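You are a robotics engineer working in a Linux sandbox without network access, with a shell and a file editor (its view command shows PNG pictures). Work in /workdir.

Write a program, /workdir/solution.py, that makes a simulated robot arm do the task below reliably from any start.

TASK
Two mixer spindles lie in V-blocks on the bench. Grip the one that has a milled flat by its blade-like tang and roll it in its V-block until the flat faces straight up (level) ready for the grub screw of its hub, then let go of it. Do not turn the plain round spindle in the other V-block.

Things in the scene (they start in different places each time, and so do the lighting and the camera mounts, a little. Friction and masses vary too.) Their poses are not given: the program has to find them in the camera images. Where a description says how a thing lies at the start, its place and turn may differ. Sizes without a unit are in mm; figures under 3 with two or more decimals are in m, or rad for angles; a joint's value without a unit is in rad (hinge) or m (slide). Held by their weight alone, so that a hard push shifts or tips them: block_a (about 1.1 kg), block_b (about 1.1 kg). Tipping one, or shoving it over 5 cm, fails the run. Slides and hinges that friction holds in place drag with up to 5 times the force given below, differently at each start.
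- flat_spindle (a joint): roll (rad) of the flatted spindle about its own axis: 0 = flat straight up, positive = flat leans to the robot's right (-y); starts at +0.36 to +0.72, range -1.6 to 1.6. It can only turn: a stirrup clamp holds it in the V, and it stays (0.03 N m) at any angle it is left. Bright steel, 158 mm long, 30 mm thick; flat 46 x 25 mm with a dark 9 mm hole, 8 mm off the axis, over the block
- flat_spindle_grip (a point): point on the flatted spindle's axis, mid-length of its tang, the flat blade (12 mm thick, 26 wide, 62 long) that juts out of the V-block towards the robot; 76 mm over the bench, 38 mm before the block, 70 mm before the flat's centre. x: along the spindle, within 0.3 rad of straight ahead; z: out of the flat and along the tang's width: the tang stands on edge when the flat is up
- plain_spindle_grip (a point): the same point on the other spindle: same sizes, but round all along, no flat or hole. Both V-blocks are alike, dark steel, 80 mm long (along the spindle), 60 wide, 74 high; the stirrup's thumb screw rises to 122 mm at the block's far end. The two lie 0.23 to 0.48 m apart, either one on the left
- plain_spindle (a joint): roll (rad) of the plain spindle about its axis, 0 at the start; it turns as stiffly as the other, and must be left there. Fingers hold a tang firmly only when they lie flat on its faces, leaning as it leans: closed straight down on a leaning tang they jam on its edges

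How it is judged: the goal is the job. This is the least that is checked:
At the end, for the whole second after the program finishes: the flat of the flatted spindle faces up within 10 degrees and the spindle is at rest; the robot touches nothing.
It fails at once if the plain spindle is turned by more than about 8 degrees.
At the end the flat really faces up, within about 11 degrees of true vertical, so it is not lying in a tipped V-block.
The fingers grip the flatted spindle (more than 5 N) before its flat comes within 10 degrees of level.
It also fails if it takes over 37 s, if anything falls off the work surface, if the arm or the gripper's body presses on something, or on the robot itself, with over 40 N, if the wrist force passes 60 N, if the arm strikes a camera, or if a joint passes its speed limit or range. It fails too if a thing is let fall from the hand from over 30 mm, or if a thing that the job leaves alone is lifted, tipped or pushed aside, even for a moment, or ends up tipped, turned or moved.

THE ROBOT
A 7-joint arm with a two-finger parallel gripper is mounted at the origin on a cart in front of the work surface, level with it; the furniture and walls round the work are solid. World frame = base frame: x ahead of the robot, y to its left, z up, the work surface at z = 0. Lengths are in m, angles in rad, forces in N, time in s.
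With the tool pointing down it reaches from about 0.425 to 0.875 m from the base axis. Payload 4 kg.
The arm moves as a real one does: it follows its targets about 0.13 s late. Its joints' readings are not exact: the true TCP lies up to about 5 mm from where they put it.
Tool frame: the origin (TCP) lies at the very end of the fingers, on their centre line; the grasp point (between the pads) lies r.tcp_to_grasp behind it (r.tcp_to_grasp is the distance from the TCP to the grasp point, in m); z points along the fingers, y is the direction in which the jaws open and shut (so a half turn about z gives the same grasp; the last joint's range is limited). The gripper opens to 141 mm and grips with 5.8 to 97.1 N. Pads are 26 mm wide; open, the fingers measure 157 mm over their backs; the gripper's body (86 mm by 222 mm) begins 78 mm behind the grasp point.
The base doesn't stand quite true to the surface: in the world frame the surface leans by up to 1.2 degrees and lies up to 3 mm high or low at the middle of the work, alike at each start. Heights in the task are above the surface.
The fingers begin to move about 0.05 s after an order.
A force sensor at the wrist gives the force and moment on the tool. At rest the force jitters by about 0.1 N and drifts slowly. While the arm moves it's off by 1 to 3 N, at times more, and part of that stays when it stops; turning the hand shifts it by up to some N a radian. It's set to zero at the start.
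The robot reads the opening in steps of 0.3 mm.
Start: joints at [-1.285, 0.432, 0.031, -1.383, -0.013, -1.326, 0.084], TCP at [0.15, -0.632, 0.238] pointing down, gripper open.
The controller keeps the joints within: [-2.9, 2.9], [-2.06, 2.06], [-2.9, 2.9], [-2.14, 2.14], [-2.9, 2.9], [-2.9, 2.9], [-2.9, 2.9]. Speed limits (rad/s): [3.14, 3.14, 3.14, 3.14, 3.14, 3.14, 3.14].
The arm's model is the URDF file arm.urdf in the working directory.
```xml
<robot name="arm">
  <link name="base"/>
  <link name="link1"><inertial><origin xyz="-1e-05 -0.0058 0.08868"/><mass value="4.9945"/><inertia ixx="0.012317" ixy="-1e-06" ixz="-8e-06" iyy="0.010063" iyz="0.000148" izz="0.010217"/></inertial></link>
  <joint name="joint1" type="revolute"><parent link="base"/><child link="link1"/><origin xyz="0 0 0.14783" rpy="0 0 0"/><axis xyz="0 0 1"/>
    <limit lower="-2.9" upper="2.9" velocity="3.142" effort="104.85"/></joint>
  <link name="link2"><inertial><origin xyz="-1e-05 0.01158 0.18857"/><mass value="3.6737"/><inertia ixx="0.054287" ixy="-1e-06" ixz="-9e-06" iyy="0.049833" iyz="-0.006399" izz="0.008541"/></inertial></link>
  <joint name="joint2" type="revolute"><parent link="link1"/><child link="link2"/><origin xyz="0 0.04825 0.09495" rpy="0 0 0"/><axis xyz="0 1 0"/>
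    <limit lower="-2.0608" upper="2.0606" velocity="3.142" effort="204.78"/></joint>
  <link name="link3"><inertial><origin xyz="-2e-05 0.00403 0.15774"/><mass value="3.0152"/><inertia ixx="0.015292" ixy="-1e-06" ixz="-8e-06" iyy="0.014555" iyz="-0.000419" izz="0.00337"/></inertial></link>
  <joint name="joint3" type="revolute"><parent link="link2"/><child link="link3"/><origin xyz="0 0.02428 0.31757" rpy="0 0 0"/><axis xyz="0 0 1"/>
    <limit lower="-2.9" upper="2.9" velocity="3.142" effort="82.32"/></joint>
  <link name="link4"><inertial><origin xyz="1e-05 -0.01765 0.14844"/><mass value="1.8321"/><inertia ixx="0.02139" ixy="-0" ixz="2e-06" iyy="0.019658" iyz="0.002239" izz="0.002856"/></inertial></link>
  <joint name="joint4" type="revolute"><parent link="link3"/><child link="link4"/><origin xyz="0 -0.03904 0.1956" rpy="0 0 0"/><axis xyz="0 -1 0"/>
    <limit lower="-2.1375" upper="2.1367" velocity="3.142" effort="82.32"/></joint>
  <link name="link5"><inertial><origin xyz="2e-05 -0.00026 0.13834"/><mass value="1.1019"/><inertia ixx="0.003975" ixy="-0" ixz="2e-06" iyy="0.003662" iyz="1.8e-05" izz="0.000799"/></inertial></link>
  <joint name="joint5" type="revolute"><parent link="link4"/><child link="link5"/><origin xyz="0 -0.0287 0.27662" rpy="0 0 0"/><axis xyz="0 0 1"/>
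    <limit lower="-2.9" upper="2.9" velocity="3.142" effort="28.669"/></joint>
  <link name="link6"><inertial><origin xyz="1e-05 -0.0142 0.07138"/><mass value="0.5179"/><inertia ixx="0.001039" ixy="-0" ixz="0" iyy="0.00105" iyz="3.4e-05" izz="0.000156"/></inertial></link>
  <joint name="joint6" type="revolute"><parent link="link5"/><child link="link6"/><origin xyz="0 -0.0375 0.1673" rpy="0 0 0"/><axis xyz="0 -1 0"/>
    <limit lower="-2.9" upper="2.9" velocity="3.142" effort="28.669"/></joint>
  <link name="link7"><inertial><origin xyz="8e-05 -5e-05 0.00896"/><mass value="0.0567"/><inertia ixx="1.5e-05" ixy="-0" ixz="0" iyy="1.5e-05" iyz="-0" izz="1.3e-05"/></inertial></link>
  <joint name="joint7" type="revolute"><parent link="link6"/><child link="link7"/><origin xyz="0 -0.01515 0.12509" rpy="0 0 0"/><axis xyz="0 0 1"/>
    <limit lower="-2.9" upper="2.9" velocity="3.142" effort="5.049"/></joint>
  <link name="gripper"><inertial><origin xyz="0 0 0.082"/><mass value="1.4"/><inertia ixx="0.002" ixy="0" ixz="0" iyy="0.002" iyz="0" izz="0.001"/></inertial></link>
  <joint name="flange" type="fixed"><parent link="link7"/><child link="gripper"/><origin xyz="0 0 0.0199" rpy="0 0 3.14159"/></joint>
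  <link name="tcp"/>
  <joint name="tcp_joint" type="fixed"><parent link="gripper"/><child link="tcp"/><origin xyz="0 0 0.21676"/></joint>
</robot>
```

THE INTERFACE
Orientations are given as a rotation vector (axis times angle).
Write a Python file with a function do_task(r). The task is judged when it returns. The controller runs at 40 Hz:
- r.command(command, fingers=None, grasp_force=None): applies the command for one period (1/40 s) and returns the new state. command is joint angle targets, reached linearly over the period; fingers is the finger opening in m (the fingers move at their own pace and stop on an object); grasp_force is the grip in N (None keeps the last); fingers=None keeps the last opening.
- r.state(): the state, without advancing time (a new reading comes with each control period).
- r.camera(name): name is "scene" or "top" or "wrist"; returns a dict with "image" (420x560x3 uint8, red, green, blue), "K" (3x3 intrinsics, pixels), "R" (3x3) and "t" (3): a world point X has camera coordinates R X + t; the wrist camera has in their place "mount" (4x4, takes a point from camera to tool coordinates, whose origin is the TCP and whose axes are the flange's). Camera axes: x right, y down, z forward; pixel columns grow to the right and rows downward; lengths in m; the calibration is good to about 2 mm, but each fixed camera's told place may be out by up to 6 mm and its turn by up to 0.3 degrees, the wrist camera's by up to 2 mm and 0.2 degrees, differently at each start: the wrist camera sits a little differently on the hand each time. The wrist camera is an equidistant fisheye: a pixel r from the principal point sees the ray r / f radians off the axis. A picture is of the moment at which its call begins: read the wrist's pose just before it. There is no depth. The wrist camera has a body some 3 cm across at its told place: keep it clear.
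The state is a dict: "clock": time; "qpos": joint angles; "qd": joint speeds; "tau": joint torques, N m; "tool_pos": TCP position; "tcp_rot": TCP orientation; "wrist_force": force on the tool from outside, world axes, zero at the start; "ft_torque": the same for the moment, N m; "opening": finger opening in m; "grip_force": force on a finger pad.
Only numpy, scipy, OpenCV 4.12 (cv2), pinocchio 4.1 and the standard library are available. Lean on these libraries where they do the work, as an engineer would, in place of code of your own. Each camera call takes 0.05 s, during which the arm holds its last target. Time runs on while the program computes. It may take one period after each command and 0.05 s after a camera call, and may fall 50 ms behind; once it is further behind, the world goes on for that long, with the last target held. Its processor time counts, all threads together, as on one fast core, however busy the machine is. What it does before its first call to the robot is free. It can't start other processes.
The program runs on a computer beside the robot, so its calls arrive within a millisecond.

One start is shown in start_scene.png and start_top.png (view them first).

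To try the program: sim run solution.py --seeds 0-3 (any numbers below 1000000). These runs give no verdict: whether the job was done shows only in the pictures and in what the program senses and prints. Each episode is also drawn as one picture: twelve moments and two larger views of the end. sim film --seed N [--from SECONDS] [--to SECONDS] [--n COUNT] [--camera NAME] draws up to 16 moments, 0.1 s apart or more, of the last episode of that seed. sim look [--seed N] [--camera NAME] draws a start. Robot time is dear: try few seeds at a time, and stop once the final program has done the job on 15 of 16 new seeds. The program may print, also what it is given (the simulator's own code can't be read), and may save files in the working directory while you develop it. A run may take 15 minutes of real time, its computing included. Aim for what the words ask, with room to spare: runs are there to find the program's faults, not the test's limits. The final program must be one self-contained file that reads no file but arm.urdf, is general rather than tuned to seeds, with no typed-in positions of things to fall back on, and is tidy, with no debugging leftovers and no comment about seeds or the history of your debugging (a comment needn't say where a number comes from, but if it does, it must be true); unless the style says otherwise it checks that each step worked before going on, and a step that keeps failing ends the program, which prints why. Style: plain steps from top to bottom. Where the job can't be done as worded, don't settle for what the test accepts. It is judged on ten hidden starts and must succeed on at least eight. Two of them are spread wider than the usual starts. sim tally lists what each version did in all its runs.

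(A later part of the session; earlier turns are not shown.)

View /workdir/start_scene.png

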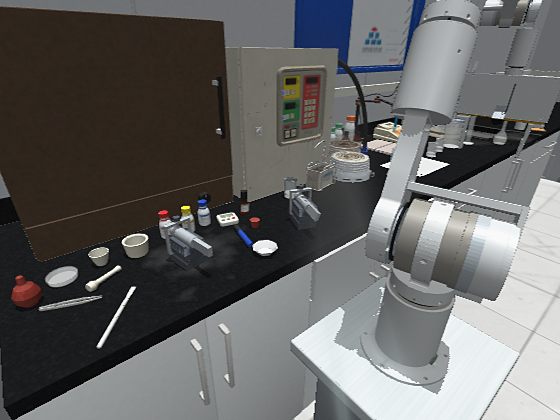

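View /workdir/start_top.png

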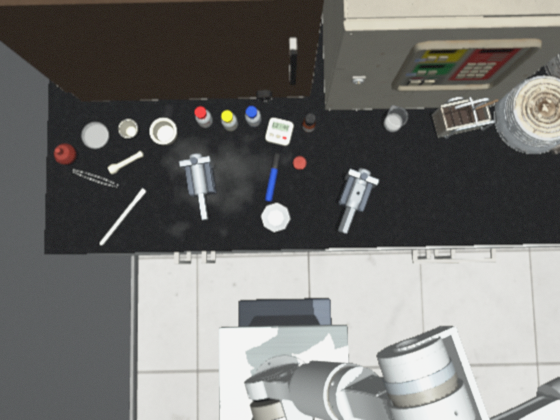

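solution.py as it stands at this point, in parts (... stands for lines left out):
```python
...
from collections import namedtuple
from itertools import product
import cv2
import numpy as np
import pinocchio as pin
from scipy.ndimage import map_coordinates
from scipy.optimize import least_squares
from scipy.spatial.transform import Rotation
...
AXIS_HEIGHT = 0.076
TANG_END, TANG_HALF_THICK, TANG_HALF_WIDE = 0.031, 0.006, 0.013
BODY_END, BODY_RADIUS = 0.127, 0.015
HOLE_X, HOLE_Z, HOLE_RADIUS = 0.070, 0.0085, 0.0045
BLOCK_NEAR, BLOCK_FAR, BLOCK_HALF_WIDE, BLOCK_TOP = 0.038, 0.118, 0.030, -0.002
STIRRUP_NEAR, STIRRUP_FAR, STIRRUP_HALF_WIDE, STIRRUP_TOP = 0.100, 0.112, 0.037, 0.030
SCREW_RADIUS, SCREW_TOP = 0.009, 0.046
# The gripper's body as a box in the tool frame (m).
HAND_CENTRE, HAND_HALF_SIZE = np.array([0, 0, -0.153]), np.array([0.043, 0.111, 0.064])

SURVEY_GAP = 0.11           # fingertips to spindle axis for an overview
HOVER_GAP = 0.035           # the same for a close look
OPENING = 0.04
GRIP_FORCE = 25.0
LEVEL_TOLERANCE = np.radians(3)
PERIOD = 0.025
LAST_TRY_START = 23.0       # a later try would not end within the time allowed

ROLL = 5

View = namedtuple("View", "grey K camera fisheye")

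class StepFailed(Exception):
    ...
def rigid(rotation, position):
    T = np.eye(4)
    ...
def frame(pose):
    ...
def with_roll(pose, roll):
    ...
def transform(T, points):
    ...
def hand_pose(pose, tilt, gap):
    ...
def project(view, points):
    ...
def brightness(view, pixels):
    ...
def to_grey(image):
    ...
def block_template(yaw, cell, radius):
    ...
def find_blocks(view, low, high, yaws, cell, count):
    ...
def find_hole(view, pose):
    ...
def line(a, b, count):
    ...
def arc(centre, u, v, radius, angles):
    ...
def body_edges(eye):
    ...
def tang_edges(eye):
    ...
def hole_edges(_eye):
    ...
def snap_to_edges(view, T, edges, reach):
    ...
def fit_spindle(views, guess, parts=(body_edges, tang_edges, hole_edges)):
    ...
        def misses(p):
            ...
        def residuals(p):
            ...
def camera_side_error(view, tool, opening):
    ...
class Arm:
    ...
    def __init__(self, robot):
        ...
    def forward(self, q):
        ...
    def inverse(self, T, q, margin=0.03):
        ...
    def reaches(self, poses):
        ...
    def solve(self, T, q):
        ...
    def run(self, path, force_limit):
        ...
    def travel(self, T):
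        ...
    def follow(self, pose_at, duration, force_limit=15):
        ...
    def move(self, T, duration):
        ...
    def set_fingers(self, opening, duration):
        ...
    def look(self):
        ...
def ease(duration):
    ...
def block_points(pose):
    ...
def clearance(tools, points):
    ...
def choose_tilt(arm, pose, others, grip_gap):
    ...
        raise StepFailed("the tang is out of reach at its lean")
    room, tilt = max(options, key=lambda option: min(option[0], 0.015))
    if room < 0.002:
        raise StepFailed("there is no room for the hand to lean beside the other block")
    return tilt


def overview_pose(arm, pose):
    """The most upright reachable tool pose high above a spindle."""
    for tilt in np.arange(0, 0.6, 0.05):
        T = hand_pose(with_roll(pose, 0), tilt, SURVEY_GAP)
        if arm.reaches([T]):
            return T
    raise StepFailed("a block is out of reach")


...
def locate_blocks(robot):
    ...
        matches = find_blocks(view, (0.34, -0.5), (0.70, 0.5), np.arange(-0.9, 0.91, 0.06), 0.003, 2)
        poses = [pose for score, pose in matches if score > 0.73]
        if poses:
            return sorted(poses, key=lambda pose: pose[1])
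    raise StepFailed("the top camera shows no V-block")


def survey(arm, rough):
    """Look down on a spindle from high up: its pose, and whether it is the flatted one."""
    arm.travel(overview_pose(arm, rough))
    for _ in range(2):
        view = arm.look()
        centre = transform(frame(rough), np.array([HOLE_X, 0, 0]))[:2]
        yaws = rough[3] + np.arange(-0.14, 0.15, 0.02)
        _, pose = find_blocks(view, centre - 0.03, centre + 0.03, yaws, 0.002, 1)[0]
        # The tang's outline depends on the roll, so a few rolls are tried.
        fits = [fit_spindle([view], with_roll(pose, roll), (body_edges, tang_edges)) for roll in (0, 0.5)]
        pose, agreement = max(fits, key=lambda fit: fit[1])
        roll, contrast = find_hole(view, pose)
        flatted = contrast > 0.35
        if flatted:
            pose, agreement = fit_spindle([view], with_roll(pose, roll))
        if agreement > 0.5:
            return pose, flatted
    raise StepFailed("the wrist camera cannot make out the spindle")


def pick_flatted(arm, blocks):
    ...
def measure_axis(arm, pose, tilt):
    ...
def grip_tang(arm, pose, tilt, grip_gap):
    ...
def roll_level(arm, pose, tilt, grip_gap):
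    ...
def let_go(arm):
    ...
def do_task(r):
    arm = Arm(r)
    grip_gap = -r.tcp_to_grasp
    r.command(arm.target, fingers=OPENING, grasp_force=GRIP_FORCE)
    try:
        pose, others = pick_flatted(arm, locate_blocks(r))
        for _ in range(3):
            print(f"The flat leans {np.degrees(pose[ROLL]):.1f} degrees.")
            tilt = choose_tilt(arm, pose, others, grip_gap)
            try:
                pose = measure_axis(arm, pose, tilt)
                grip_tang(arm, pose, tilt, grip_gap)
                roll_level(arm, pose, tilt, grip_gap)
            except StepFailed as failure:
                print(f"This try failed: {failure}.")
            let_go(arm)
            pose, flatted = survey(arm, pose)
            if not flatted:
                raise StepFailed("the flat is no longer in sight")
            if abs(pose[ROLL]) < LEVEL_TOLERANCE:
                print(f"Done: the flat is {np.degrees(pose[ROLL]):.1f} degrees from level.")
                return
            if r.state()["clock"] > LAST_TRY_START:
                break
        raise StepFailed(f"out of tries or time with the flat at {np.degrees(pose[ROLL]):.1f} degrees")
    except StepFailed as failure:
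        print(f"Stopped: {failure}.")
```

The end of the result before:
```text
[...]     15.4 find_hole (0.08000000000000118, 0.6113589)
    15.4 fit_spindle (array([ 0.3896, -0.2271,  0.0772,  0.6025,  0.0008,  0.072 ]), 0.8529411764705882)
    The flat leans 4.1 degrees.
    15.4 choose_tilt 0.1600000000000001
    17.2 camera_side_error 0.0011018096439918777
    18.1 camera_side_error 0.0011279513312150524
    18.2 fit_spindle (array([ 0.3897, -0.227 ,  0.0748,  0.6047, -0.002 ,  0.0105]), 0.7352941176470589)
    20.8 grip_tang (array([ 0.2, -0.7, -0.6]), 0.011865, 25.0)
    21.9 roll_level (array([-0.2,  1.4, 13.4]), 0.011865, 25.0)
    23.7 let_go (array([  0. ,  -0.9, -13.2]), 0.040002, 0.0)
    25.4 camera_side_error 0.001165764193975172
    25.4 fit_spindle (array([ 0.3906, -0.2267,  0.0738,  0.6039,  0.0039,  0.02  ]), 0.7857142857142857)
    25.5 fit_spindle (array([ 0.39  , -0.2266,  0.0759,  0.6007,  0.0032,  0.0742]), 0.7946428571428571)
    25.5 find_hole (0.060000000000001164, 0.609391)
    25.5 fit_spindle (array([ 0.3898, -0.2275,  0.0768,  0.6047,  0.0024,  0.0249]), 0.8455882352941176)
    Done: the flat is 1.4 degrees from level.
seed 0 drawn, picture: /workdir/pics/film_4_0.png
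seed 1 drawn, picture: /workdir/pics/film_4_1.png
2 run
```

```bash
cd /workdir; cat > dev/show.py <<'E'
import sys;sys.path.insert(0,'.')
from solution import *
import pickle,glob
np.set_printoptions(precision=2,suppress=True,linewidth=170)
class R:
    def state(s):return {'qpos':np.zeros(7)}
arm=Arm(R())
def load(f):
    class U(pickle.Unpickler):
        def find_class(s,m,n): return View if n=='View' else super().find_class(m,n)
    return U(open(f,'rb')).load()
def series(L,step=6):
    m=[x for x in L['marks'] if x[0] in('grip_tang','let_go')]
    for a,b in zip(m[::2],m[1::2]):
        S=[(q,s) for q,s in L['states'] if a[1]<=s['clock']<=b[2]];f0=S[0][1]['wrist_force']
        for q,s in S[::step]: print(f"{s['clock']:.2f} op {s['opening']*1e3:.1f} g {s['grip_force']:.1f}",s['wrist_force']-f0,s['ft_torque'],(s['tool_pos']-arm.forward(q)[:3,3])*1e3,s['tool_pos']*1e3)
def overlay(v,p,Z=4):
    eye=transform(np.linalg.inv(frame(p)),v.camera[:3,3]);e=np.vstack([f(eye) for f in (body_edges,tang_edges,hole_edges)])
    px=project(v,transform(frame(p),e[:,:3]));fo,n,cl=snap_to_edges(v,frame(p),e,2);m=((px-fo)*n).sum(1)
    c=np.clip((px.mean(0)-(50,135)).astype(int),0,None)
    im=cv2.cvtColor(cv2.resize(v.grey[c[1]:c[1]+270,c[0]:c[0]+100].astype(np.uint8),None,fx=Z,fy=Z,interpolation=cv2.INTER_CUBIC),8)
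    for a,k,mm in zip(px,cl,m): cv2.circle(im,tuple(np.round((a-c+.5)*Z-.5).astype(int)),1,(0,255,0) if k and abs(mm)<1 else (0,0,255),-1)
    return im
if __name__=='__main__':
    fs=sorted(glob.glob('dev/log_*.pkl'));t=[]
    for i in map(int,sys.argv[1:]):
        L=load(fs[i]);series(L)
        for n,vs,(p,a) in L['fits']:
            if len(vs)==2: t+=[overlay(v,p) for v in vs];break
        n,vs,(p,a)=L['fits'][-1];t.append(overlay(vs[0],p))
    cv2.imwrite('m.png',np.hstack(t))
E
ls -la dev/*.pkl; python3 dev/show.py 0 1
```

View /workdir/m.png

```text
-rw-r--r-- 1 agent agent  9364587 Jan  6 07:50 dev/log_1799221831194693023.pkl
-rw-r--r-- 1 agent agent 12834112 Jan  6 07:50 dev/log_1799221837613184240.pkl
-rw-r--r-- 1 agent agent  2118569 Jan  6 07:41 dev/p0.pkl
-rw-r--r-- 1 agent agent  6359046 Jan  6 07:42 dev/p1.pkl
9.28 op 40.0 g 0.0 [0. 0. 0.] [-0.78  0.12  0.11] [0.14 0.05 0.06] [456.42  62.34 101.98]
9.43 op 40.0 g 0.0 [-0.09 -0.28  0.  ] [-0.79  0.14  0.1 ] [ 0.12 -1.02  0.83] [456.43  61.85 101.94]
9.57 op 40.0 g 0.0 [-0.2  -0.49 -0.39] [-0.8   0.17  0.12] [ 0.38 -3.31  4.24] [456.78  62.66 101.09]
9.72 op 40.0 g 0.0 [-0.13 -0.65 -0.85] [-0.82  0.11  0.08] [ 1.6  -5.66  7.3 ] [458.19  66.13  96.1 ]
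9.88 op 40.0 g 0.0 [-0.33 -0.07 -0.02] [-0.81  0.13  0.1 ] [ 0.69 -6.09  8.22] [457.5   72.86  87.12]
10.03 op 40.0 g 0.0 [-0.18  1.11 -1.92] [-0.82  0.13  0.11] [ 0.08 -5.14  7.21] [457.1   80.3   77.17]
10.18 op 40.0 g 0.0 [ 0.11  0.51 -0.47] [-0.83  0.13  0.1 ] [-0.14 -3.14  4.54] [457.01  86.37  68.87]
10.32 op 40.0 g 0.0 [ 0.44 -0.29 -0.39] [-0.81  0.12  0.1 ] [-0.13 -0.98  1.55] [457.05  89.79  64.15]
10.47 op 40.0 g 0.0 [ 0.32 -0.37 -0.17] [-0.81  0.12  0.08] [-0.   -0.04  0.23] [457.18  90.75  62.79]
10.62 op 39.3 g 0.0 [ 0.09 -0.23 -0.15] [-0.82  0.13  0.1 ] [ 0.06 -0.02  0.09] [457.25  90.77  62.65]
10.78 op 34.9 g 0.0 [ 0.18 -0.19 -0.21] [-0.82  0.12  0.09] [ 0.06 -0.01  0.07] [457.25  90.78  62.64]
10.93 op 25.8 g 0.0 [ 0.09 -0.21 -0.36] [-0.82  0.12  0.09] [0.05 0.01 0.04] [457.23  90.8   62.6 ]
11.07 op 16.3 g 0.0 [-0.02 -0.14 -0.36] [-0.81  0.13  0.1 ] [0.02 0.03 0.02] [457.21  90.82  62.58]
11.22 op 11.9 g 24.9 [-0.05  0.93  0.33] [-0.53  0.18  0.15] [0.02 0.22 0.09] [457.2   91.01  62.65]
11.38 op 11.9 g 24.9 [-0.53  0.12  0.39] [-0.57  0.22  0.18] [0.03 0.16 0.1 ] [457.22  90.95  62.66]
11.53 op 11.9 g 24.9 [-0.5   0.22  0.56] [-0.58  0.24  0.19] [0.01 0.15 0.09] [457.19  90.94  62.65]
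11.68 op 11.9 g 24.9 [-0.6   0.02  0.52] [-0.59  0.22  0.18] [0.03 0.21 0.11] [457.21  91.01  62.68]
11.82 op 11.9 g 24.9 [-0.31  0.36  0.8 ] [-0.57  0.23  0.18] [0.02 0.16 0.1 ] [457.2   90.95  62.67]
11.97 op 11.9 g 24.9 [-0.43  0.08  0.45] [-0.58  0.23  0.18] [0.03 0.17 0.12] [457.22  90.96  62.67]
12.12 op 11.9 g 24.9 [-0.35 -0.61  1.23] [-0.63  0.21  0.15] [0.02 0.24 0.12] [457.2   91.01  62.67]
12.28 op 11.9 g 24.9 [-1.55 -2.09  9.01] [0.18 0.23 0.24] [-0.09  0.32 -0.05] [457.09  91.03  62.44]
12.43 op 11.9 g 25.0 [-1.11 -1.57 11.2 ] [ 0.52 -0.02  0.16] [-0.17  0.39 -0.07] [457.01  90.97  62.33]
12.57 op 11.9 g 25.0 [-0.73 -1.55 11.59] [ 0.51 -0.02  0.15] [-0.09  0.39 -0.04] [457.06  90.78  62.22]
12.72 op 11.9 g 25.0 [-0.77 -1.84 11.87] [ 0.49 -0.04  0.14] [-0.01  0.46  0.03] [457.12  90.57  62.09]
12.88 op 11.9 g 25.0 [-0.87 -1.63 11.98] [ 0.51 -0.05  0.12] [0.02 0.47 0.02] [457.13  90.24  61.85]
13.03 op 11.9 g 25.0 [-0.34 -2.65 11.93] [ 0.48 -0.05  0.13] [0.14 0.51 0.04] [457.23  89.85  61.61]
13.18 op 11.9 g 25.0 [-0.72 -1.64 12.45] [ 0.45 -0.05  0.14] [0.25 0.51 0.06] [457.3   89.35  61.38]
13.32 op 11.9 g 25.0 [-0.58 -2.33 12.16] [ 0.39 -0.03  0.16] [0.33 0.52 0.02] [457.34  88.81  61.07]
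13.47 op 11.9 g 25.0 [-1.6  -1.33 12.72] [ 0.34 -0.05  0.16] [0.48 0.48 0.04] [457.45  88.18  60.85]
13.62 op 11.9 g 25.0 [-1.32 -1.71 11.86] [ 0.27 -0.06  0.16] [0.6  0.47 0.03] [457.53  87.55  60.63]
13.78 op 11.9 g 25.0 [-0.75 -1.76 12.88] [ 0.18 -0.06  0.13] [ 0.69  0.53 -0.02] [457.58  87.    60.41]
13.93 op 11.9 g 25.0 [-1.19 -1.99 12.86] [ 0.09 -0.03  0.11] [ 0.75  0.55 -0.03] [457.59  86.44  60.26]
14.07 op 11.9 g 25.0 [-0.54 -0.88 13.07] [ 0.05 -0.03  0.11] [ 0.8   0.49 -0.06] [457.6   85.83  60.15]
14.22 op 11.9 g 25.0 [-0.57 -0.87 12.31] [-0.01 -0.04  0.1 ] [ 0.85  0.46 -0.08] [457.62  85.32  60.06]
14.38 op 11.9 g 25.0 [-0.3  -1.79  7.69] [-0.2   0.01  0.06] [ 0.96  0.43 -0.03] [457.71  84.89  60.08]
14.53 op 11.9 g 25.0 [ 0.58 -1.22 -0.31] [-0.3  -0.01  0.02] [0.96 0.95 0.01] [457.68  85.09  60.1 ]
14.68 op 11.9 g 25.0 [ 1.44 -0.77 -1.3 ] [-0.17 -0.17 -0.06] [0.87 1.05 0.01] [457.58  84.96  60.1 ]
14.82 op 11.9 g 25.0 [2.29 0.3  0.23] [ 0.05 -0.47  0.02] [ 0.65  0.58 -0.01] [457.35  84.35  60.07]
14.97 op 11.9 g 25.0 [2.83 0.38 1.66] [ 0.09 -0.62  0.03] [ 0.3   0.19 -0.03] [456.99  83.89  60.05]
15.12 op 11.9 g 25.0 [2.91 0.73 2.29] [ 0.21 -0.69  0.11] [ 0.13 -0.06 -0.01] [456.82  83.62  60.07]
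15.28 op 11.9 g 25.0 [3.03 0.54 2.14] [ 0.22 -0.7   0.12] [-0.03 -0.06 -0.04] [456.66  83.62  60.04]
15.43 op 12.9 g 0.4 [ 0.1   0.22 -1.49] [0.11 0.08 0.02] [-1.48 -0.34 -0.43] [455.21  83.34  59.65]
15.57 op 22.0 g 0.0 [-0.07 -0.53 -0.61] [0.01 0.1  0.04] [-3.25 -1.13 -0.51] [453.44  82.55  59.57]
15.72 op 35.6 g 0.0 [ 0.75  0.03 -1.09] [0.02 0.09 0.03] [-1.69 -0.66 -0.55] [455.    83.02  59.54]
15.88 op 39.7 g 0.0 [ 0.29 -0.12 -1.12] [-0.    0.1   0.03] [-1.06 -0.35 -0.53] [455.63  83.33  59.55]
16.02 op 40.0 g 0.0 [ 0.36 -0.25 -1.2 ] [0.   0.09 0.03] [-0.84 -0.22 -0.55] [455.84  83.46  59.53]
16.18 op 40.0 g 0.0 [ 0.11  0.02 -1.15] [0.   0.1  0.02] [-0.77 -0.25 -2.03] [455.91  83.43  59.54]
16.32 op 40.0 g 0.0 [ 0.5  -0.24 -1.87] [-0.01  0.11  0.03] [-0.5  -0.2  -9.65] [456.16  83.48  61.71]
16.48 op 40.0 g 0.0 [-0.02 -0.14 -1.65] [0.   0.09 0.02] [ -0.2   -0.41 -14.15] [456.42  83.28  73.86]
16.62 op 40.0 g 0.0 [ 0.22  0.13 -1.79] [-0.01  0.11  0.03] [  0.4   -0.16 -12.11] [456.98  83.52  91.01]
16.77 op 40.0 g 0.0 [-0.39 -0.   -0.44] [-0.01  0.1   0.03] [ 0.47  0.1  -5.28] [457.05  83.78 104.44]
16.93 op 40.0 g 0.0 [ 0.68 -0.48 -1.1 ] [-0.02  0.1   0.03] [ 0.13  0.21 -0.73] [456.7   83.9  109.36]
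6.30 op 40.0 g 0.0 [0. 0. 0.] [-0.17 -0.45  0.05] [-0.14 -0.01 -0.02] [ 400.77 -233.71  108.5 ]
6.45 op 40.0 g 0.0 [-0.1   0.03  0.03] [-0.16 -0.44  0.05] [ 0.21 -0.14  0.85] [ 400.81 -233.65  108.5 ]
6.60 op 40.0 g 0.0 [-0.23  0.45  0.11] [-0.14 -0.4   0.05] [ 1.81 -0.97  4.68] [ 400.81 -233.49  107.75]
6.75 op 40.0 g 0.0 [ 0.74 -0.12  0.79] [-0.17 -0.46  0.04] [ 3.58 -2.01  7.69] [ 399.59 -232.67  102.14]
6.90 op 40.0 g 0.0 [ 0.29 -0.18 -0.27] [-0.18 -0.45  0.05] [ 3.39 -2.1   8.7 ] [ 395.71 -230.45   92.55]
7.05 op 40.0 g 0.0 [ 0.97 -0.1  -0.51] [-0.18 -0.46  0.05] [ 2.75 -1.74  7.69] [ 391.74 -228.02   81.95]
7.20 op 40.0 g 0.0 [-0.52  0.22 -0.5 ] [-0.18 -0.47  0.04] [ 1.61 -1.11  4.89] [ 388.5  -226.08   73.11]
7.35 op 40.0 g 0.0 [-0.6  -0.47  0.21] [-0.19 -0.47  0.05] [ 0.46 -0.41  1.66] [ 386.71 -224.98   68.02]
7.50 op 40.0 g 0.0 [-0.01 -0.06  0.52] [-0.19 -0.47  0.05] [ 0.07 -0.08  0.25] [ 386.3  -224.64   66.58]
7.65 op 39.3 g 0.0 [ 0.1  -0.17  0.28] [-0.18 -0.46  0.05] [ 0.07 -0.06  0.09] [ 386.3  -224.62   66.43]
7.80 op 34.9 g 0.0 [-0.07 -0.14  0.69] [-0.19 -0.49  0.04] [ 0.03 -0.05  0.08] [ 386.26 -224.61   66.41]
7.95 op 25.8 g 0.0 [ 0.14 -0.15  0.3 ] [-0.19 -0.47  0.06] [ 0.04 -0.04  0.04] [ 386.27 -224.6    66.37]
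8.10 op 16.3 g 0.0 [ 0.08 -0.18  0.49] [-0.18 -0.47  0.05] [-0.04 -0.02  0.01] [ 386.19 -224.58   66.34]
8.25 op 11.9 g 25.0 [-0.32  0.26  1.63] [-0.01 -0.25  0.04] [-0.08  0.04  0.03] [ 386.15 -224.53   66.36]
8.40 op 11.9 g 25.0 [-0.1   0.34  1.36] [-0.05 -0.31  0.03] [-0.06  0.01  0.03] [ 386.17 -224.55   66.37]
8.55 op 11.9 g 25.0 [-0.22  0.4   1.62] [-0.07 -0.29  0.04] [-0.06 -0.02  0.04] [ 386.17 -224.58   66.37]
8.70 op 11.9 g 25.0 [-0.41  0.36  1.47] [-0.06 -0.28  0.05] [-0.07  0.01  0.03] [ 386.17 -224.55   66.37]
8.85 op 11.9 g 25.0 [-0.22  0.4   1.35] [-0.06 -0.29  0.05] [-0.05  0.01  0.04] [ 386.18 -224.55   66.37]
9.00 op 11.9 g 25.0 [-0.24  0.21  1.63] [-0.05 -0.29  0.04] [-0.04  0.01  0.05] [ 386.19 -224.56   66.38]
9.15 op 11.9 g 25.0 [0.61 0.09 4.97] [ 0.06 -0.19  0.02] [-0.1  -0.01  0.02] [ 386.15 -224.6    66.33]
9.30 op 11.9 g 25.0 [ 1.31 -0.46 14.68] [0.56 0.08 0.07] [-0.45 -0.02 -0.2 ] [ 385.87 -224.72   66.07]
9.45 op 11.9 g 25.0 [ 1.19 -0.16 14.71] [0.63 0.03 0.05] [-0.45  0.06 -0.2 ] [ 386.   -224.81   65.99]
9.60 op 11.9 g 25.0 [ 1.49  0.33 15.41] [ 0.66 -0.    0.04] [-0.51  0.11 -0.14] [ 386.11 -225.03   65.96]
9.75 op 11.9 g 25.0 [ 1.49  0.29 15.85] [ 0.69 -0.03  0.05] [-0.52  0.17 -0.1 ] [ 386.33 -225.3    65.88]
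9.90 op 11.9 g 25.0 [ 0.89  0.17 14.59] [ 0.63 -0.02  0.06] [-0.6   0.17 -0.14] [ 386.52 -225.67   65.74]
10.05 op 11.9 g 25.0 [ 1.85  0.83 15.78] [ 0.6  -0.03  0.05] [-0.49  0.21 -0.06] [ 386.91 -226.05   65.72]
10.20 op 11.9 g 25.0 [ 1.28  0.69 16.14] [ 0.54 -0.02  0.05] [-0.28  0.31  0.03] [ 387.39 -226.35   65.74]
10.35 op 11.9 g 25.0 [ 0.85  0.29 15.73] [ 0.46 -0.02  0.04] [-0.12  0.3   0.11] [ 387.81 -226.73   65.78]
10.50 op 11.9 g 25.0 [ 0.9   0.77 15.61] [ 0.39 -0.02  0.03] [0.08 0.34 0.18] [ 388.22 -226.99   65.82]
10.65 op 11.9 g 25.0 [ 0.44  0.8  15.49] [ 0.34 -0.02  0.03] [0.23 0.34 0.24] [ 388.52 -227.23   65.87]
10.80 op 11.9 g 25.0 [-0.15  1.2  15.67] [ 0.32 -0.03  0.02] [0.36 0.3  0.28] [ 388.76 -227.41   65.91]
10.95 op 11.9 g 25.0 [ 0.41  1.3  16.08] [ 0.3  -0.03  0.02] [0.47 0.28 0.31] [ 388.92 -227.51   65.93]
11.10 op 11.9 g 25.0 [ 0.22  1.09 15.94] [ 0.32 -0.02  0.03] [0.46 0.26 0.3 ] [ 388.92 -227.54   65.92]
11.25 op 11.9 g 25.0 [ 0.31  1.24 15.93] [ 0.32 -0.03  0.03] [0.42 0.2  0.27] [ 388.88 -227.59   65.9 ]
11.40 op 11.9 g 25.0 [ 0.37  1.09 15.65] [ 0.29 -0.02  0.04] [0.39 0.18 0.24] [ 388.84 -227.61   65.87]
11.55 op 11.9 g 25.0 [ 0.5   1.16 15.57] [ 0.29 -0.03  0.02] [0.42 0.17 0.28] [ 388.88 -227.63   65.91]
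11.70 op 11.9 g 25.0 [ 0.27  0.88 15.56] [ 0.3  -0.03  0.04] [0.39 0.14 0.26] [ 388.85 -227.66   65.89]
11.85 op 11.9 g 25.0 [ 0.38  0.94 15.61] [ 0.29 -0.02  0.04] [0.38 0.15 0.25] [ 388.83 -227.65   65.88]
12.00 op 12.2 g 0.4 [ 0.16 -0.22  0.87] [ 0.29 -0.01  0.02] [ 0.77  0.28 -0.41] [ 389.22 -227.52   65.21]
12.15 op 20.0 g 0.0 [-0.68  0.44  0.56] [ 0.18 -0.12  0.05] [-1.1  -0.33 -1.31] [ 387.35 -228.13   64.32]
12.30 op 33.9 g 0.0 [-0.5   1.03  0.13] [ 0.24 -0.15  0.05] [-1.    0.35 -1.55] [ 387.45 -227.45   64.08]
12.45 op 39.7 g 0.0 [0.14 0.77 0.37] [ 0.25 -0.2   0.05] [-1.03 -0.33 -1.03] [ 387.42 -228.13   64.6 ]
12.60 op 40.0 g 0.0 [-0.08  0.7   0.46] [ 0.22 -0.21  0.05] [-0.86 -0.56 -0.54] [ 387.6  -228.36   65.09]
12.75 op 40.0 g 0.0 [-0.45  0.28  0.37] [ 0.21 -0.2   0.07] [-0.9  -0.71 -1.11] [ 387.66 -228.43   65.31]
12.90 op 40.0 g 0.0 [ 0.91  0.84 -0.57] [ 0.23 -0.19  0.04] [-3.28 -0.85 -7.46] [ 386.37 -227.82   67.05]
13.05 op 40.0 g 0.0 [-0.66  0.79  0.06] [ 0.2  -0.21  0.06] [ -3.87  -1.53 -13.04] [ 387.92 -227.03   77.26]
13.20 op 40.0 g 0.0 [-0.2   0.49  1.03] [ 0.21 -0.2   0.06] [ -2.37  -1.48 -12.51] [ 391.55 -225.51   93.58]
13.35 op 40.0 g 0.0 [0.79 0.22 0.11] [ 0.2  -0.21  0.06] [-0.82 -0.86 -6.4 ] [ 394.2  -224.14  107.77]
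13.50 op 40.0 g 0.0 [-0.22  0.58  0.43] [ 0.2  -0.21  0.05] [-0.11 -0.22 -1.06] [ 395.01 -223.44  113.91]
18.21 op 40.0 g 0.0 [0. 0. 0.] [ 0.12 -0.25  0.06] [-0.07  0.   -0.03] [ 395.53 -225.97  111.67]
18.36 op 40.0 g 0.0 [ 0.04 -0.06  0.16] [ 0.12 -0.24  0.05] [0.08 0.06 0.96] [ 395.53 -225.95  111.68]
18.51 op 40.0 g 0.0 [ 0.46 -0.04  1.02] [ 0.13 -0.32  0.05] [ 2.22 -0.09  5.32] [ 396.85 -226.32  110.8 ]
18.66 op 40.0 g 0.0 [ 0.42 -0.54  0.34] [ 0.13 -0.24  0.06] [ 2.3  -0.31  8.49] [ 395.4  -226.94  104.12]
18.81 op 40.0 g 0.0 [ 0.3  -0.23  0.37] [ 0.14 -0.24  0.05] [ 1.77 -0.02  9.77] [ 392.98 -227.15   93.26]
18.96 op 40.0 g 0.0 [ 0.27 -0.16 -0.18] [ 0.17 -0.22  0.05] [1.35 0.26 8.7 ] [ 390.86 -227.33   81.22]
19.11 op 40.0 g 0.0 [-0.19 -0.34 -0.74] [ 0.18 -0.22  0.05] [0.71 0.32 5.5 ] [ 389.15 -227.54   71.12]
19.26 op 40.0 g 0.0 [ 0.46 -0.73 -0.28] [ 0.19 -0.2   0.06] [0.2  0.2  1.88] [ 388.3  -227.75   65.37]
19.41 op 40.0 g 0.0 [ 0.54 -0.18  0.  ] [ 0.18 -0.21  0.05] [0.15 0.05 0.29] [ 388.25 -227.91   63.75]
19.56 op 40.0 g 0.0 [ 0.38 -0.28  0.01] [ 0.19 -0.21  0.06] [ 0.17 -0.01  0.09] [ 388.27 -227.97   63.55]
19.71 op 37.0 g 0.0 [ 0.26 -0.32  0.15] [ 0.2  -0.2   0.05] [0.08 0.03 0.02] [ 388.18 -227.93   63.48]
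19.86 op 29.2 g 0.0 [ 0.42 -0.25  0.12] [ 0.19 -0.19  0.07] [0.03 0.05 0.02] [ 388.14 -227.91   63.48]
20.01 op 19.3 g 0.0 [ 0.35 -0.09 -0.01] [ 0.18 -0.2   0.06] [0.06 0.01 0.02] [ 388.17 -227.95   63.48]
20.16 op 12.2 g 1.4 [ 0.41 -0.58 -0.37] [ 0.06 -0.26  0.07] [ 0.12 -0.03  0.02] [ 388.22 -227.99   63.48]
20.31 op 11.9 g 25.0 [ 0.22 -0.62 -0.23] [ 0.13 -0.21  0.06] [ 0.07  0.01 -0.02] [ 388.18 -227.95   63.44]
20.46 op 11.9 g 25.0 [ 0.28 -0.47 -0.01] [ 0.14 -0.21  0.06] [ 0.07 -0.03  0.  ] [ 388.17 -227.99   63.46]
20.61 op 11.9 g 25.0 [ 0.18 -0.52 -0.18] [ 0.15 -0.22  0.06] [ 0.11 -0.    0.  ] [ 388.21 -227.96   63.46]
20.76 op 11.9 g 25.0 [ 0.22 -0.53  0.06] [ 0.15 -0.21  0.07] [ 0.1  -0.01  0.01] [ 388.21 -227.97   63.47]
20.91 op 11.9 g 25.0 [ 0.2  -0.69 -0.14] [ 0.14 -0.21  0.07] [ 0.06 -0.02  0.01] [ 388.16 -227.98   63.46]
21.06 op 11.9 g 25.0 [ 0.23 -0.52  0.07] [ 0.16 -0.22  0.06] [ 0.08 -0.04  0.01] [ 388.19 -228.01   63.46]
21.21 op 11.9 g 25.0 [ 0.47 -0.39  2.76] [ 0.19 -0.18  0.05] [ 0.05 -0.01 -0.02] [ 388.17 -227.99   63.43]
21.36 op 11.9 g 25.0 [-0.05  0.63  8.42] [0.37 0.02 0.01] [ 0.01 -0.01 -0.1 ] [ 388.15 -228.01   63.34]
21.51 op 11.9 g 25.0 [-0.03  0.67 12.6 ] [ 0.42 -0.04  0.  ] [-0.05 -0.07 -0.2 ] [ 388.1  -228.1    63.25]
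21.66 op 11.9 g 25.0 [ 0.15  0.81 13.44] [ 0.39 -0.03  0.01] [-0.06 -0.08 -0.19] [ 388.11 -228.13   63.25]
21.81 op 11.9 g 25.0 [ 0.2   0.51 13.67] [ 0.39 -0.03  0.02] [-0.05 -0.08 -0.2 ] [ 388.12 -228.13   63.25]
21.96 op 11.9 g 25.0 [ 0.15  0.73 13.47] [ 0.39 -0.04  0.01] [-0.03 -0.09 -0.22] [ 388.14 -228.14   63.23]
22.11 op 14.6 g 0.0 [-0.48 -0.22  1.44] [ 0.15 -0.09  0.05] [-0.57  0.08 -1.29] [ 387.6  -227.98   62.16]
22.26 op 27.1 g 0.0 [0.35 0.44 0.28] [ 0.23 -0.17  0.05] [-0.93  0.36 -1.54] [ 387.24 -227.69   61.91]
22.41 op 38.3 g 0.0 [-0.15  0.02  0.13] [ 0.21 -0.18  0.06] [-0.73  0.25 -1.04] [ 387.44 -227.8    62.41]
22.56 op 40.0 g 0.0 [ 0.48 -0.2   0.54] [ 0.21 -0.2   0.06] [-0.5   0.19 -0.54] [ 387.67 -227.87   62.91]
22.71 op 40.0 g 0.0 [ 0.12 -0.13  0.25] [ 0.2  -0.21  0.06] [-0.42  0.13 -0.28] [ 387.76 -227.93   63.18]
22.86 op 40.0 g 0.0 [0.54 0.09 0.53] [ 0.17 -0.2   0.07] [-0.73 -0.24 -3.5 ] [ 387.91 -227.97   63.57]
23.01 op 40.0 g 0.0 [0.17 0.14 0.09] [ 0.21 -0.17  0.05] [ -3.79  -0.25 -11.14] [ 386.5  -226.84   68.52]
23.16 op 40.0 g 0.0 [ 0.59 -0.75 -0.52] [ 0.2  -0.2   0.06] [ -2.8   -1.04 -13.74] [ 389.72 -226.09   82.88]
23.31 op 40.0 g 0.0 [ 0.18 -0.17  1.16] [ 0.2  -0.19  0.06] [-1.38 -0.98 -9.97] [ 392.78 -224.89   99.23]
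23.46 op 40.0 g 0.0 [0.07 0.18 0.78] [ 0.2  -0.19  0.06] [-0.22 -0.33 -3.09] [ 394.42 -223.91  109.72]
23.61 op 40.0 g 0.0 [0.11 0.06 0.21] [ 0.2  -0.18  0.06] [-0.11  0.04 -0.45] [ 394.53 -223.54  112.38]
```

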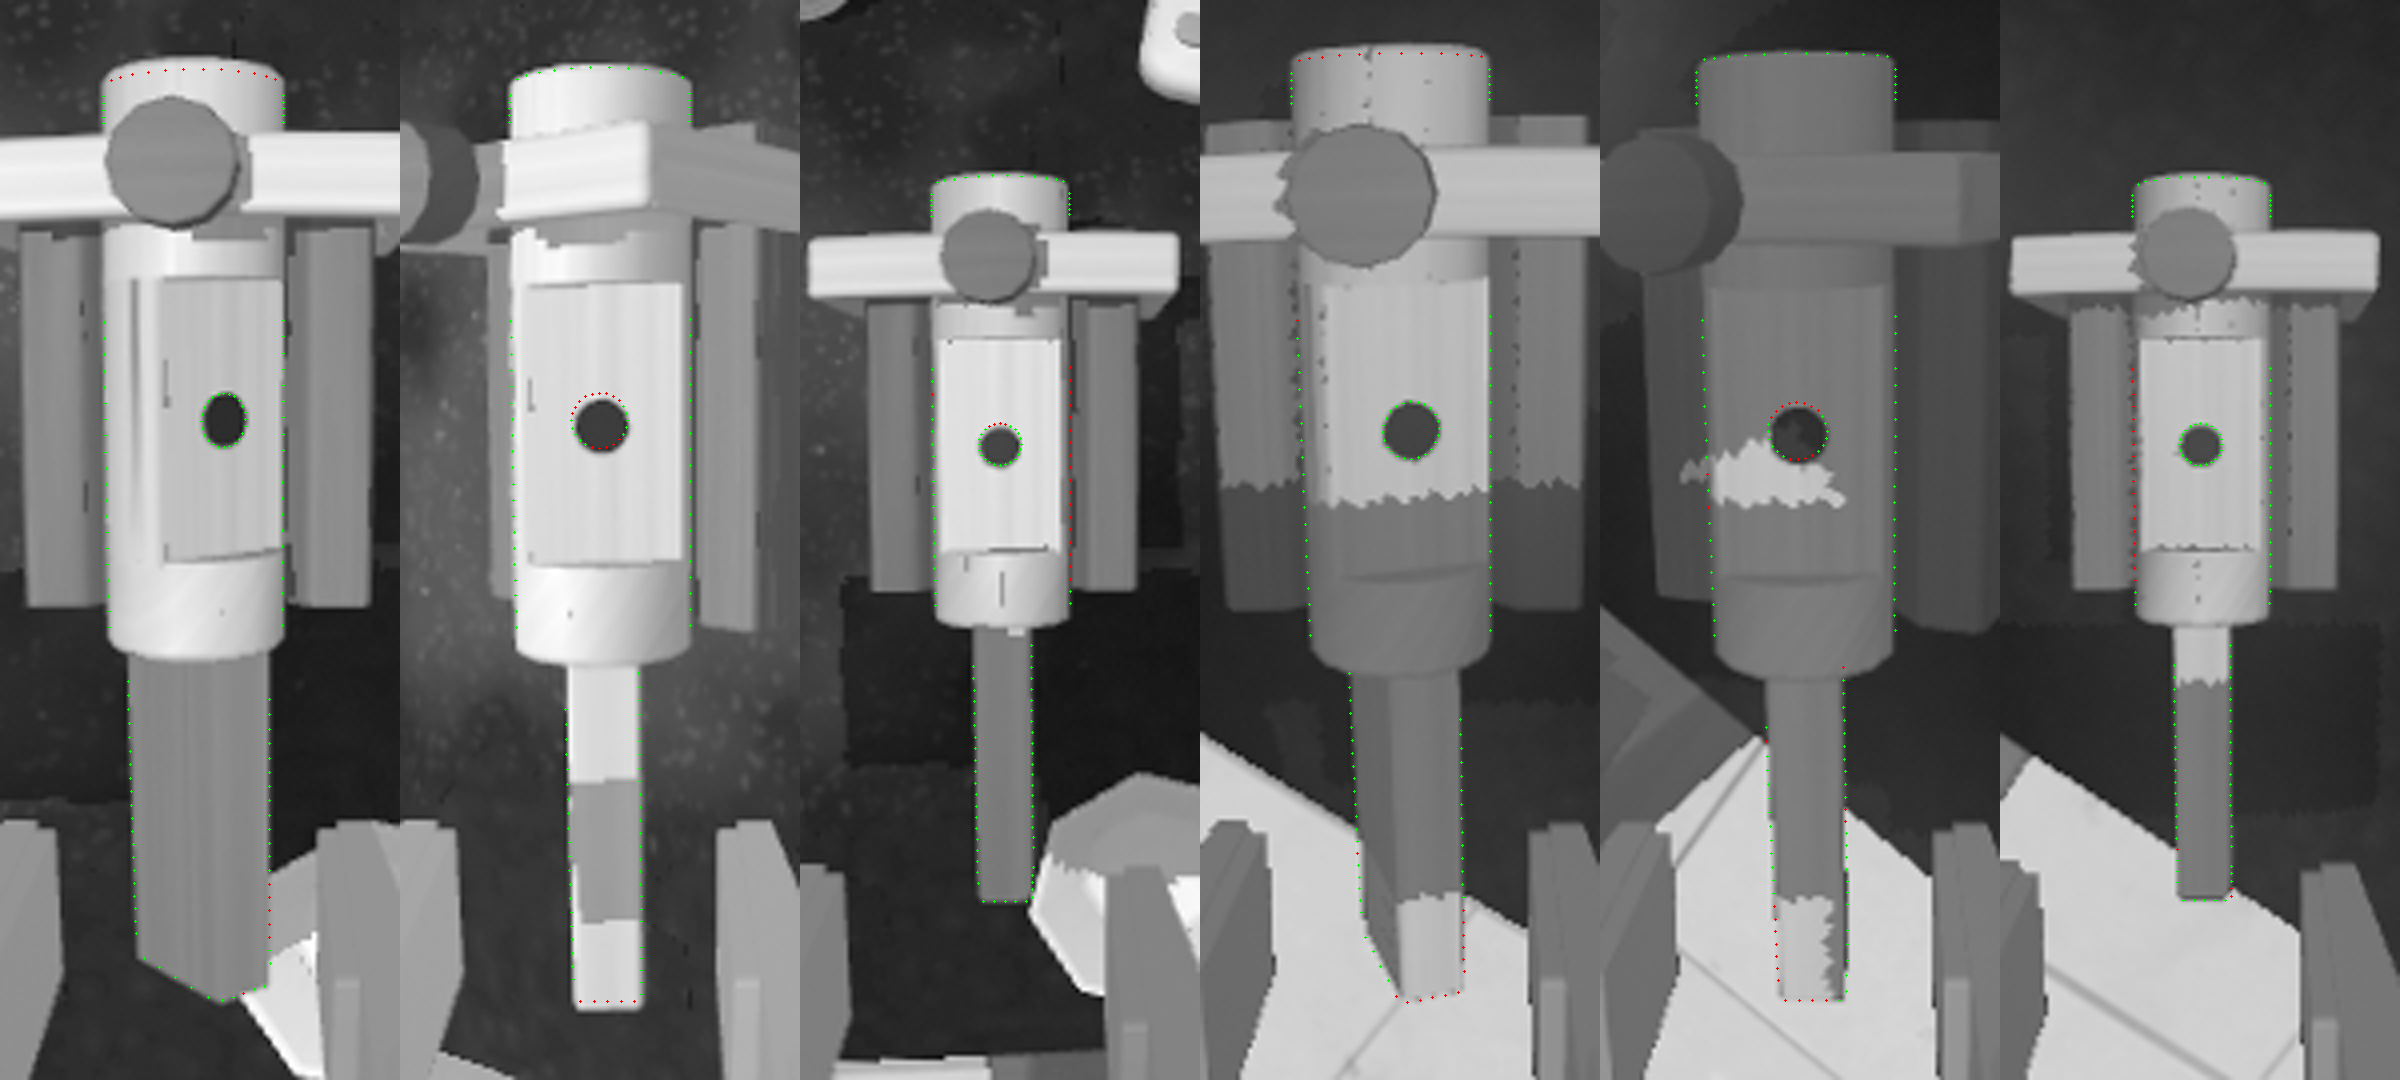

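```bash
cd /workdir; python3 - <<'E'
s=open('solution.py').read()
s=s.replace('''LEVEL_TOLERANCE = np.radians(3)
''','''CHECK_LEAN = -0.25          # seen edge-on, a level tang would not show which way it is off
LEVEL_TOLERANCE = np.radians(4)
''')
s=s.replace('''def overview_pose(arm, pose):
    """The most upright reachable tool pose high above a spindle."""''','''def overview_pose(arm, pose, lean):
    """The least tilted reachable tool pose high above a spindle, leaning sideways by `lean`."""''')
s=s.replace("T = hand_pose(with_roll(pose, 0), tilt, SURVEY_GAP)","T = hand_pose(with_roll(pose, lean), tilt, SURVEY_GAP)")
s=s.replace("def survey(arm, rough):","def survey(arm, rough, lean=0.0):").replace("overview_pose(arm, rough))","overview_pose(arm, rough, lean))")
s=s.replace("pose, flatted = survey(arm, pose)","pose, flatted = survey(arm, pose, CHECK_LEAN)")
open('solution.py','w').write(s)
E
cat solution.py dev/tail.py > logged.py; for s in 11 27 28 4; do sim run logged.py --seeds $s; done
```

```text
seed 11: ran (19.8 s, 0.97 s of it while the program computed)
  peaks (forces smoothed over 0.04 s; joint_speed as a share of its limit): {'wrist_N': 13.86, 'joint_speed': 0.36}
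  printed:
    3.2 camera_side_error -0.001165502126418797
    3.2 fit_spindle (array([ 0.4283, -0.139 ,  0.0763, -0.6684,  0.0016,  0.0118]), 1.0)
    3.3 fit_spindle (array([ 0.4286, -0.1386,  0.0766, -0.6735,  0.0016,  0.1229]), 1.0)
    3.3 find_hole (-1.0199999999999998, -0.022889018)
    5.3 camera_side_error -0.0016318426900106381
    5.3 fit_spindle (array([ 0.3907,  0.232 ,  0.0735, -0.4222,  0.0025, -0.4004]), 0.9107142857142857)
    5.4 fit_spindle (array([ 0.3912,  0.2325,  0.0723, -0.4286,  0.0025,  0.529 ]), 0.9732142857142857)
    5.4 find_hole (0.5800000000000016, 0.80127925)
    5.4 fit_spindle (array([ 0.391 ,  0.2326,  0.0719, -0.4289, -0.0009,  0.533 ]), 0.9264705882352942)
    The flat leans 30.5 degrees.
    5.4 choose_tilt 0.4400000000000001
    6.7 camera_side_error -0.0012507423878046428
    8.8 camera_side_error -0.001813035567269846
    8.9 fit_spindle (array([ 0.3894,  0.2323,  0.0713, -0.4303, -0.0096,  0.5587]), 0.7683823529411765)
    11.5 grip_tang (array([ 0.3, -0.1, -0. ]), 0.011865, 25.0)
    14.5 roll_level (array([ 1.8,  1.6, -1.1]), 0.011865, 25.0)
    16.2 let_go (array([-1.4, -0.7,  1.2]), 0.040002, 0.0)
    18.3 camera_side_error -0.0011040134031956301
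    18.4 fit_spindle (array([ 0.3909,  0.2322,  0.0703, -0.4314,  0.0034, -0.0129]), 0.9375)
    18.4 fit_spindle (array([ 0.3909,  0.2322,  0.0703, -0.4314,  0.0034, -0.0118]), 0.9375)
    18.4 find_hole (0.020000000000001128, 0.76529413)
    18.4 fit_spindle (array([ 0.3906,  0.2323,  0.07  , -0.431 ,  0.0004, -0.011 ]), 0.875)
    Done: the flat is -0.6 degrees from level.
seed 11 drawn, picture: /workdir/pics/film_5_11.png
1 run
seed 27: ran (19.18 s, 0.83 s of it while the program computed)
  peaks (forces smoothed over 0.04 s; joint_speed as a share of its limit): {'wrist_N': 15.35, 'joint_speed': 0.39}
  printed:
    3.4 camera_side_error -0.001679127827973907
    3.5 fit_spindle (array([ 0.4301, -0.0271,  0.0701, -0.2949,  0.0032, -0.5442]), 0.9285714285714286)
    3.5 fit_spindle (array([ 0.4294, -0.0265,  0.0745, -0.2997,  0.004 ,  0.6302]), 0.9642857142857143)
    3.5 find_hole (0.7000000000000017, 0.78639674)
    3.5 fit_spindle (array([ 0.4292, -0.0264,  0.0741, -0.3001,  0.0026,  0.6377]), 0.9338235294117647)
    The flat leans 36.5 degrees.
    3.6 choose_tilt 0.12000000000000005
    5.0 camera_side_error -0.0016751615837742673
    7.3 camera_side_error None
    7.4 fit_spindle (array([ 0.4279, -0.0256,  0.0725, -0.2991, -0.0058,  0.6586]), 0.8014705882352942)
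    10.0 grip_tang (array([-1.9, -0.2,  4.5]), 0.011865, 24.8)
    14.0 roll_level (array([ 4.1, -0.2,  0. ]), 0.011865, 25.0)
    15.8 let_go (array([-2.4, -0.3, -5.6]), 0.040002, 0.0)
    17.7 camera_side_error -0.0018227585068856457
    17.8 fit_spindle (array([ 0.4296, -0.0258,  0.0744, -0.3015,  0.0025, -0.0046]), 0.9910714285714286)
    17.8 fit_spindle (array([ 0.4296, -0.0258,  0.0744, -0.3015,  0.0025, -0.0035]), 0.9910714285714286)
    17.8 find_hole (0.020000000000001128, 0.72240186)
    17.8 fit_spindle (array([ 0.4286, -0.0258,  0.0727, -0.301 , -0.0005, -0.0002]), 0.9264705882352942)
    Done: the flat is -0.0 degrees from level.
seed 27 drawn, picture: /workdir/pics/film_6_27.png
1 run
seed 28: ran (21.57 s, 0.97 s of it while the program computed)
  peaks (forces smoothed over 0.04 s; joint_speed as a share of its limit): {'wrist_N': 14.57, 'joint_speed': 0.42}
  printed:
    3.0 camera_side_error 0.00042672008861932684
    3.0 fit_spindle (array([ 0.4484, -0.321 ,  0.0765,  0.3113,  0.0033,  0.0033]), 1.0)
    3.1 fit_spindle (array([ 0.4481, -0.3206,  0.0775,  0.3068,  0.0027,  0.0526]), 0.8928571428571429)
    3.1 find_hole (0.960000000000002, -0.0056262016)
    6.0 camera_side_error None
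    6.1 fit_spindle (array([ 0.3838,  0.2225,  0.0691, -0.5016,  0.0035, -0.5106]), 0.9196428571428571)
    6.2 fit_spindle (array([ 0.3834,  0.2232,  0.072 , -0.5067,  0.0037,  0.5843]), 0.9732142857142857)
    6.2 find_hole (0.6400000000000017, 0.77381235)
    6.2 fit_spindle (array([ 0.3832,  0.2233,  0.0715, -0.5072,  0.0019,  0.5907]), 0.9264705882352942)
    The flat leans 33.8 degrees.
    6.2 choose_tilt 0.5200000000000002
    7.9 camera_side_error 0.00041386834120802897
    10.2 camera_side_error 0.00036761134121412694
    10.3 fit_spindle (array([ 0.3813,  0.223 ,  0.071 , -0.5085, -0.0103,  0.6361]), 0.6617647058823529)
    12.9 grip_tang (array([-0.2,  0.1,  1.6]), 0.011865, 25.0)
    16.2 roll_level (array([ 1.7,  1. , -3.9]), 0.011865, 25.0)
    17.9 let_go (array([-1.3, -0.9,  2.2]), 0.040002, 0.0)
    20.1 camera_side_error 0.00046779038547899567
    20.1 fit_spindle (array([ 0.3829,  0.2225,  0.0698, -0.5071,  0.0041, -0.0069]), 0.875)
    20.2 fit_spindle (array([ 0.3829,  0.2225,  0.0697, -0.5071,  0.004 , -0.0058]), 0.875)
    20.2 find_hole (0.020000000000001128, 0.66687274)
    20.2 fit_spindle (array([ 0.3814,  0.2227,  0.0673, -0.5073,  0.0021,  0.0014]), 0.8382352941176471)
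    Done: the flat is 0.1 degrees from level.
seed 28 drawn, picture: /workdir/pics/film_7_28.png
1 run
seed 4: ran (28.97 s, 0.82 s of it while the program computed)
  peaks (forces smoothed over 0.04 s; joint_speed as a share of its limit): {'wrist_N': 16.15, 'joint_speed': 0.32}
  printed:
    2.9 camera_side_error None
    2.9 fit_spindle (array([ 0.347 , -0.2618,  0.0715,  0.2745,  0.0037, -0.5721]), 0.9464285714285714)
    3.0 fit_spindle (array([ 0.3476, -0.2665,  0.0757,  0.333 ,  0.0002, -0.0404]), 0.4732142857142857)
    3.0 find_hole (0.6800000000000017, 0.61395955)
    3.0 fit_spindle (array([ 0.3451, -0.2619,  0.073 ,  0.2698,  0.0044,  0.6558]), 0.9044117647058824)
    The flat leans 37.6 degrees.
    3.0 choose_tilt 0.20000000000000007
    4.8 camera_side_error -0.0002505796296605235
    6.6 camera_side_error None
    6.6 fit_spindle (array([ 0.3451, -0.261 ,  0.0764,  0.2691,  0.0027,  0.671 ]), 0.7022058823529411)
    9.2 grip_tang (array([-0.4,  0.6,  5.7]), 0.011865, 24.9)
    13.3 roll_level (array([ 1. ,  0.3, 12. ]), 0.011865, 25.0)
    15.0 let_go (array([ -0.4,  -1.3, -17.1]), 0.040002, 0.0)
    16.9 camera_side_error -0.0002468601194195668
    17.0 fit_spindle (array([ 0.3471, -0.2632,  0.0743,  0.2897,  0.0009, -0.2474]), 0.8125)
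    17.0 fit_spindle (array([ 0.3472, -0.2633,  0.0745,  0.2935,  0.0011, -0.1573]), 0.7232142857142857)
    17.0 find_hole (-0.019999999999998908, 0.6529081)
    17.1 fit_spindle (array([ 0.347 , -0.2631,  0.0748,  0.2878, -0.0025, -0.2428]), 0.6838235294117647)
    The flat leans -13.9 degrees.
    17.1 choose_tilt 0.5200000000000002
    18.4 camera_side_error -0.00024626062435510716
    20.2 camera_side_error -0.00027956122570157375
    20.2 fit_spindle (array([ 0.3458, -0.2609,  0.0755,  0.2746, -0.0113,  0.0201]), 0.5735294117647058)
    22.9 grip_tang (array([-0.4, -0.2, -0.3]), 0.011865, 24.9)
    24.0 roll_level (array([0.1, 0.5, 7.8]), 0.011865, 25.0)
    25.7 let_go (array([ 0.4, -0.6, -8.2]), 0.040002, 0.0)
    27.5 camera_side_error -0.00025217155732124534
    27.6 fit_spindle (array([ 0.3473, -0.2639,  0.074 ,  0.2998,  0.0014, -0.245 ]), 0.75)
    27.6 fit_spindle (array([ 0.3473, -0.2641,  0.0745,  0.304 ,  0.002 , -0.1538]), 0.6607142857142857)
    27.6 find_hole (-0.019999999999998908, 0.65010464)
    27.7 fit_spindle (array([ 0.3463, -0.2623,  0.0736,  0.2773, -0.0056, -0.032 ]), 0.8970588235294118)
    Done: the flat is -1.8 degrees from level.
seed 4 drawn, picture: /workdir/pics/film_8_4.png
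1 run
```

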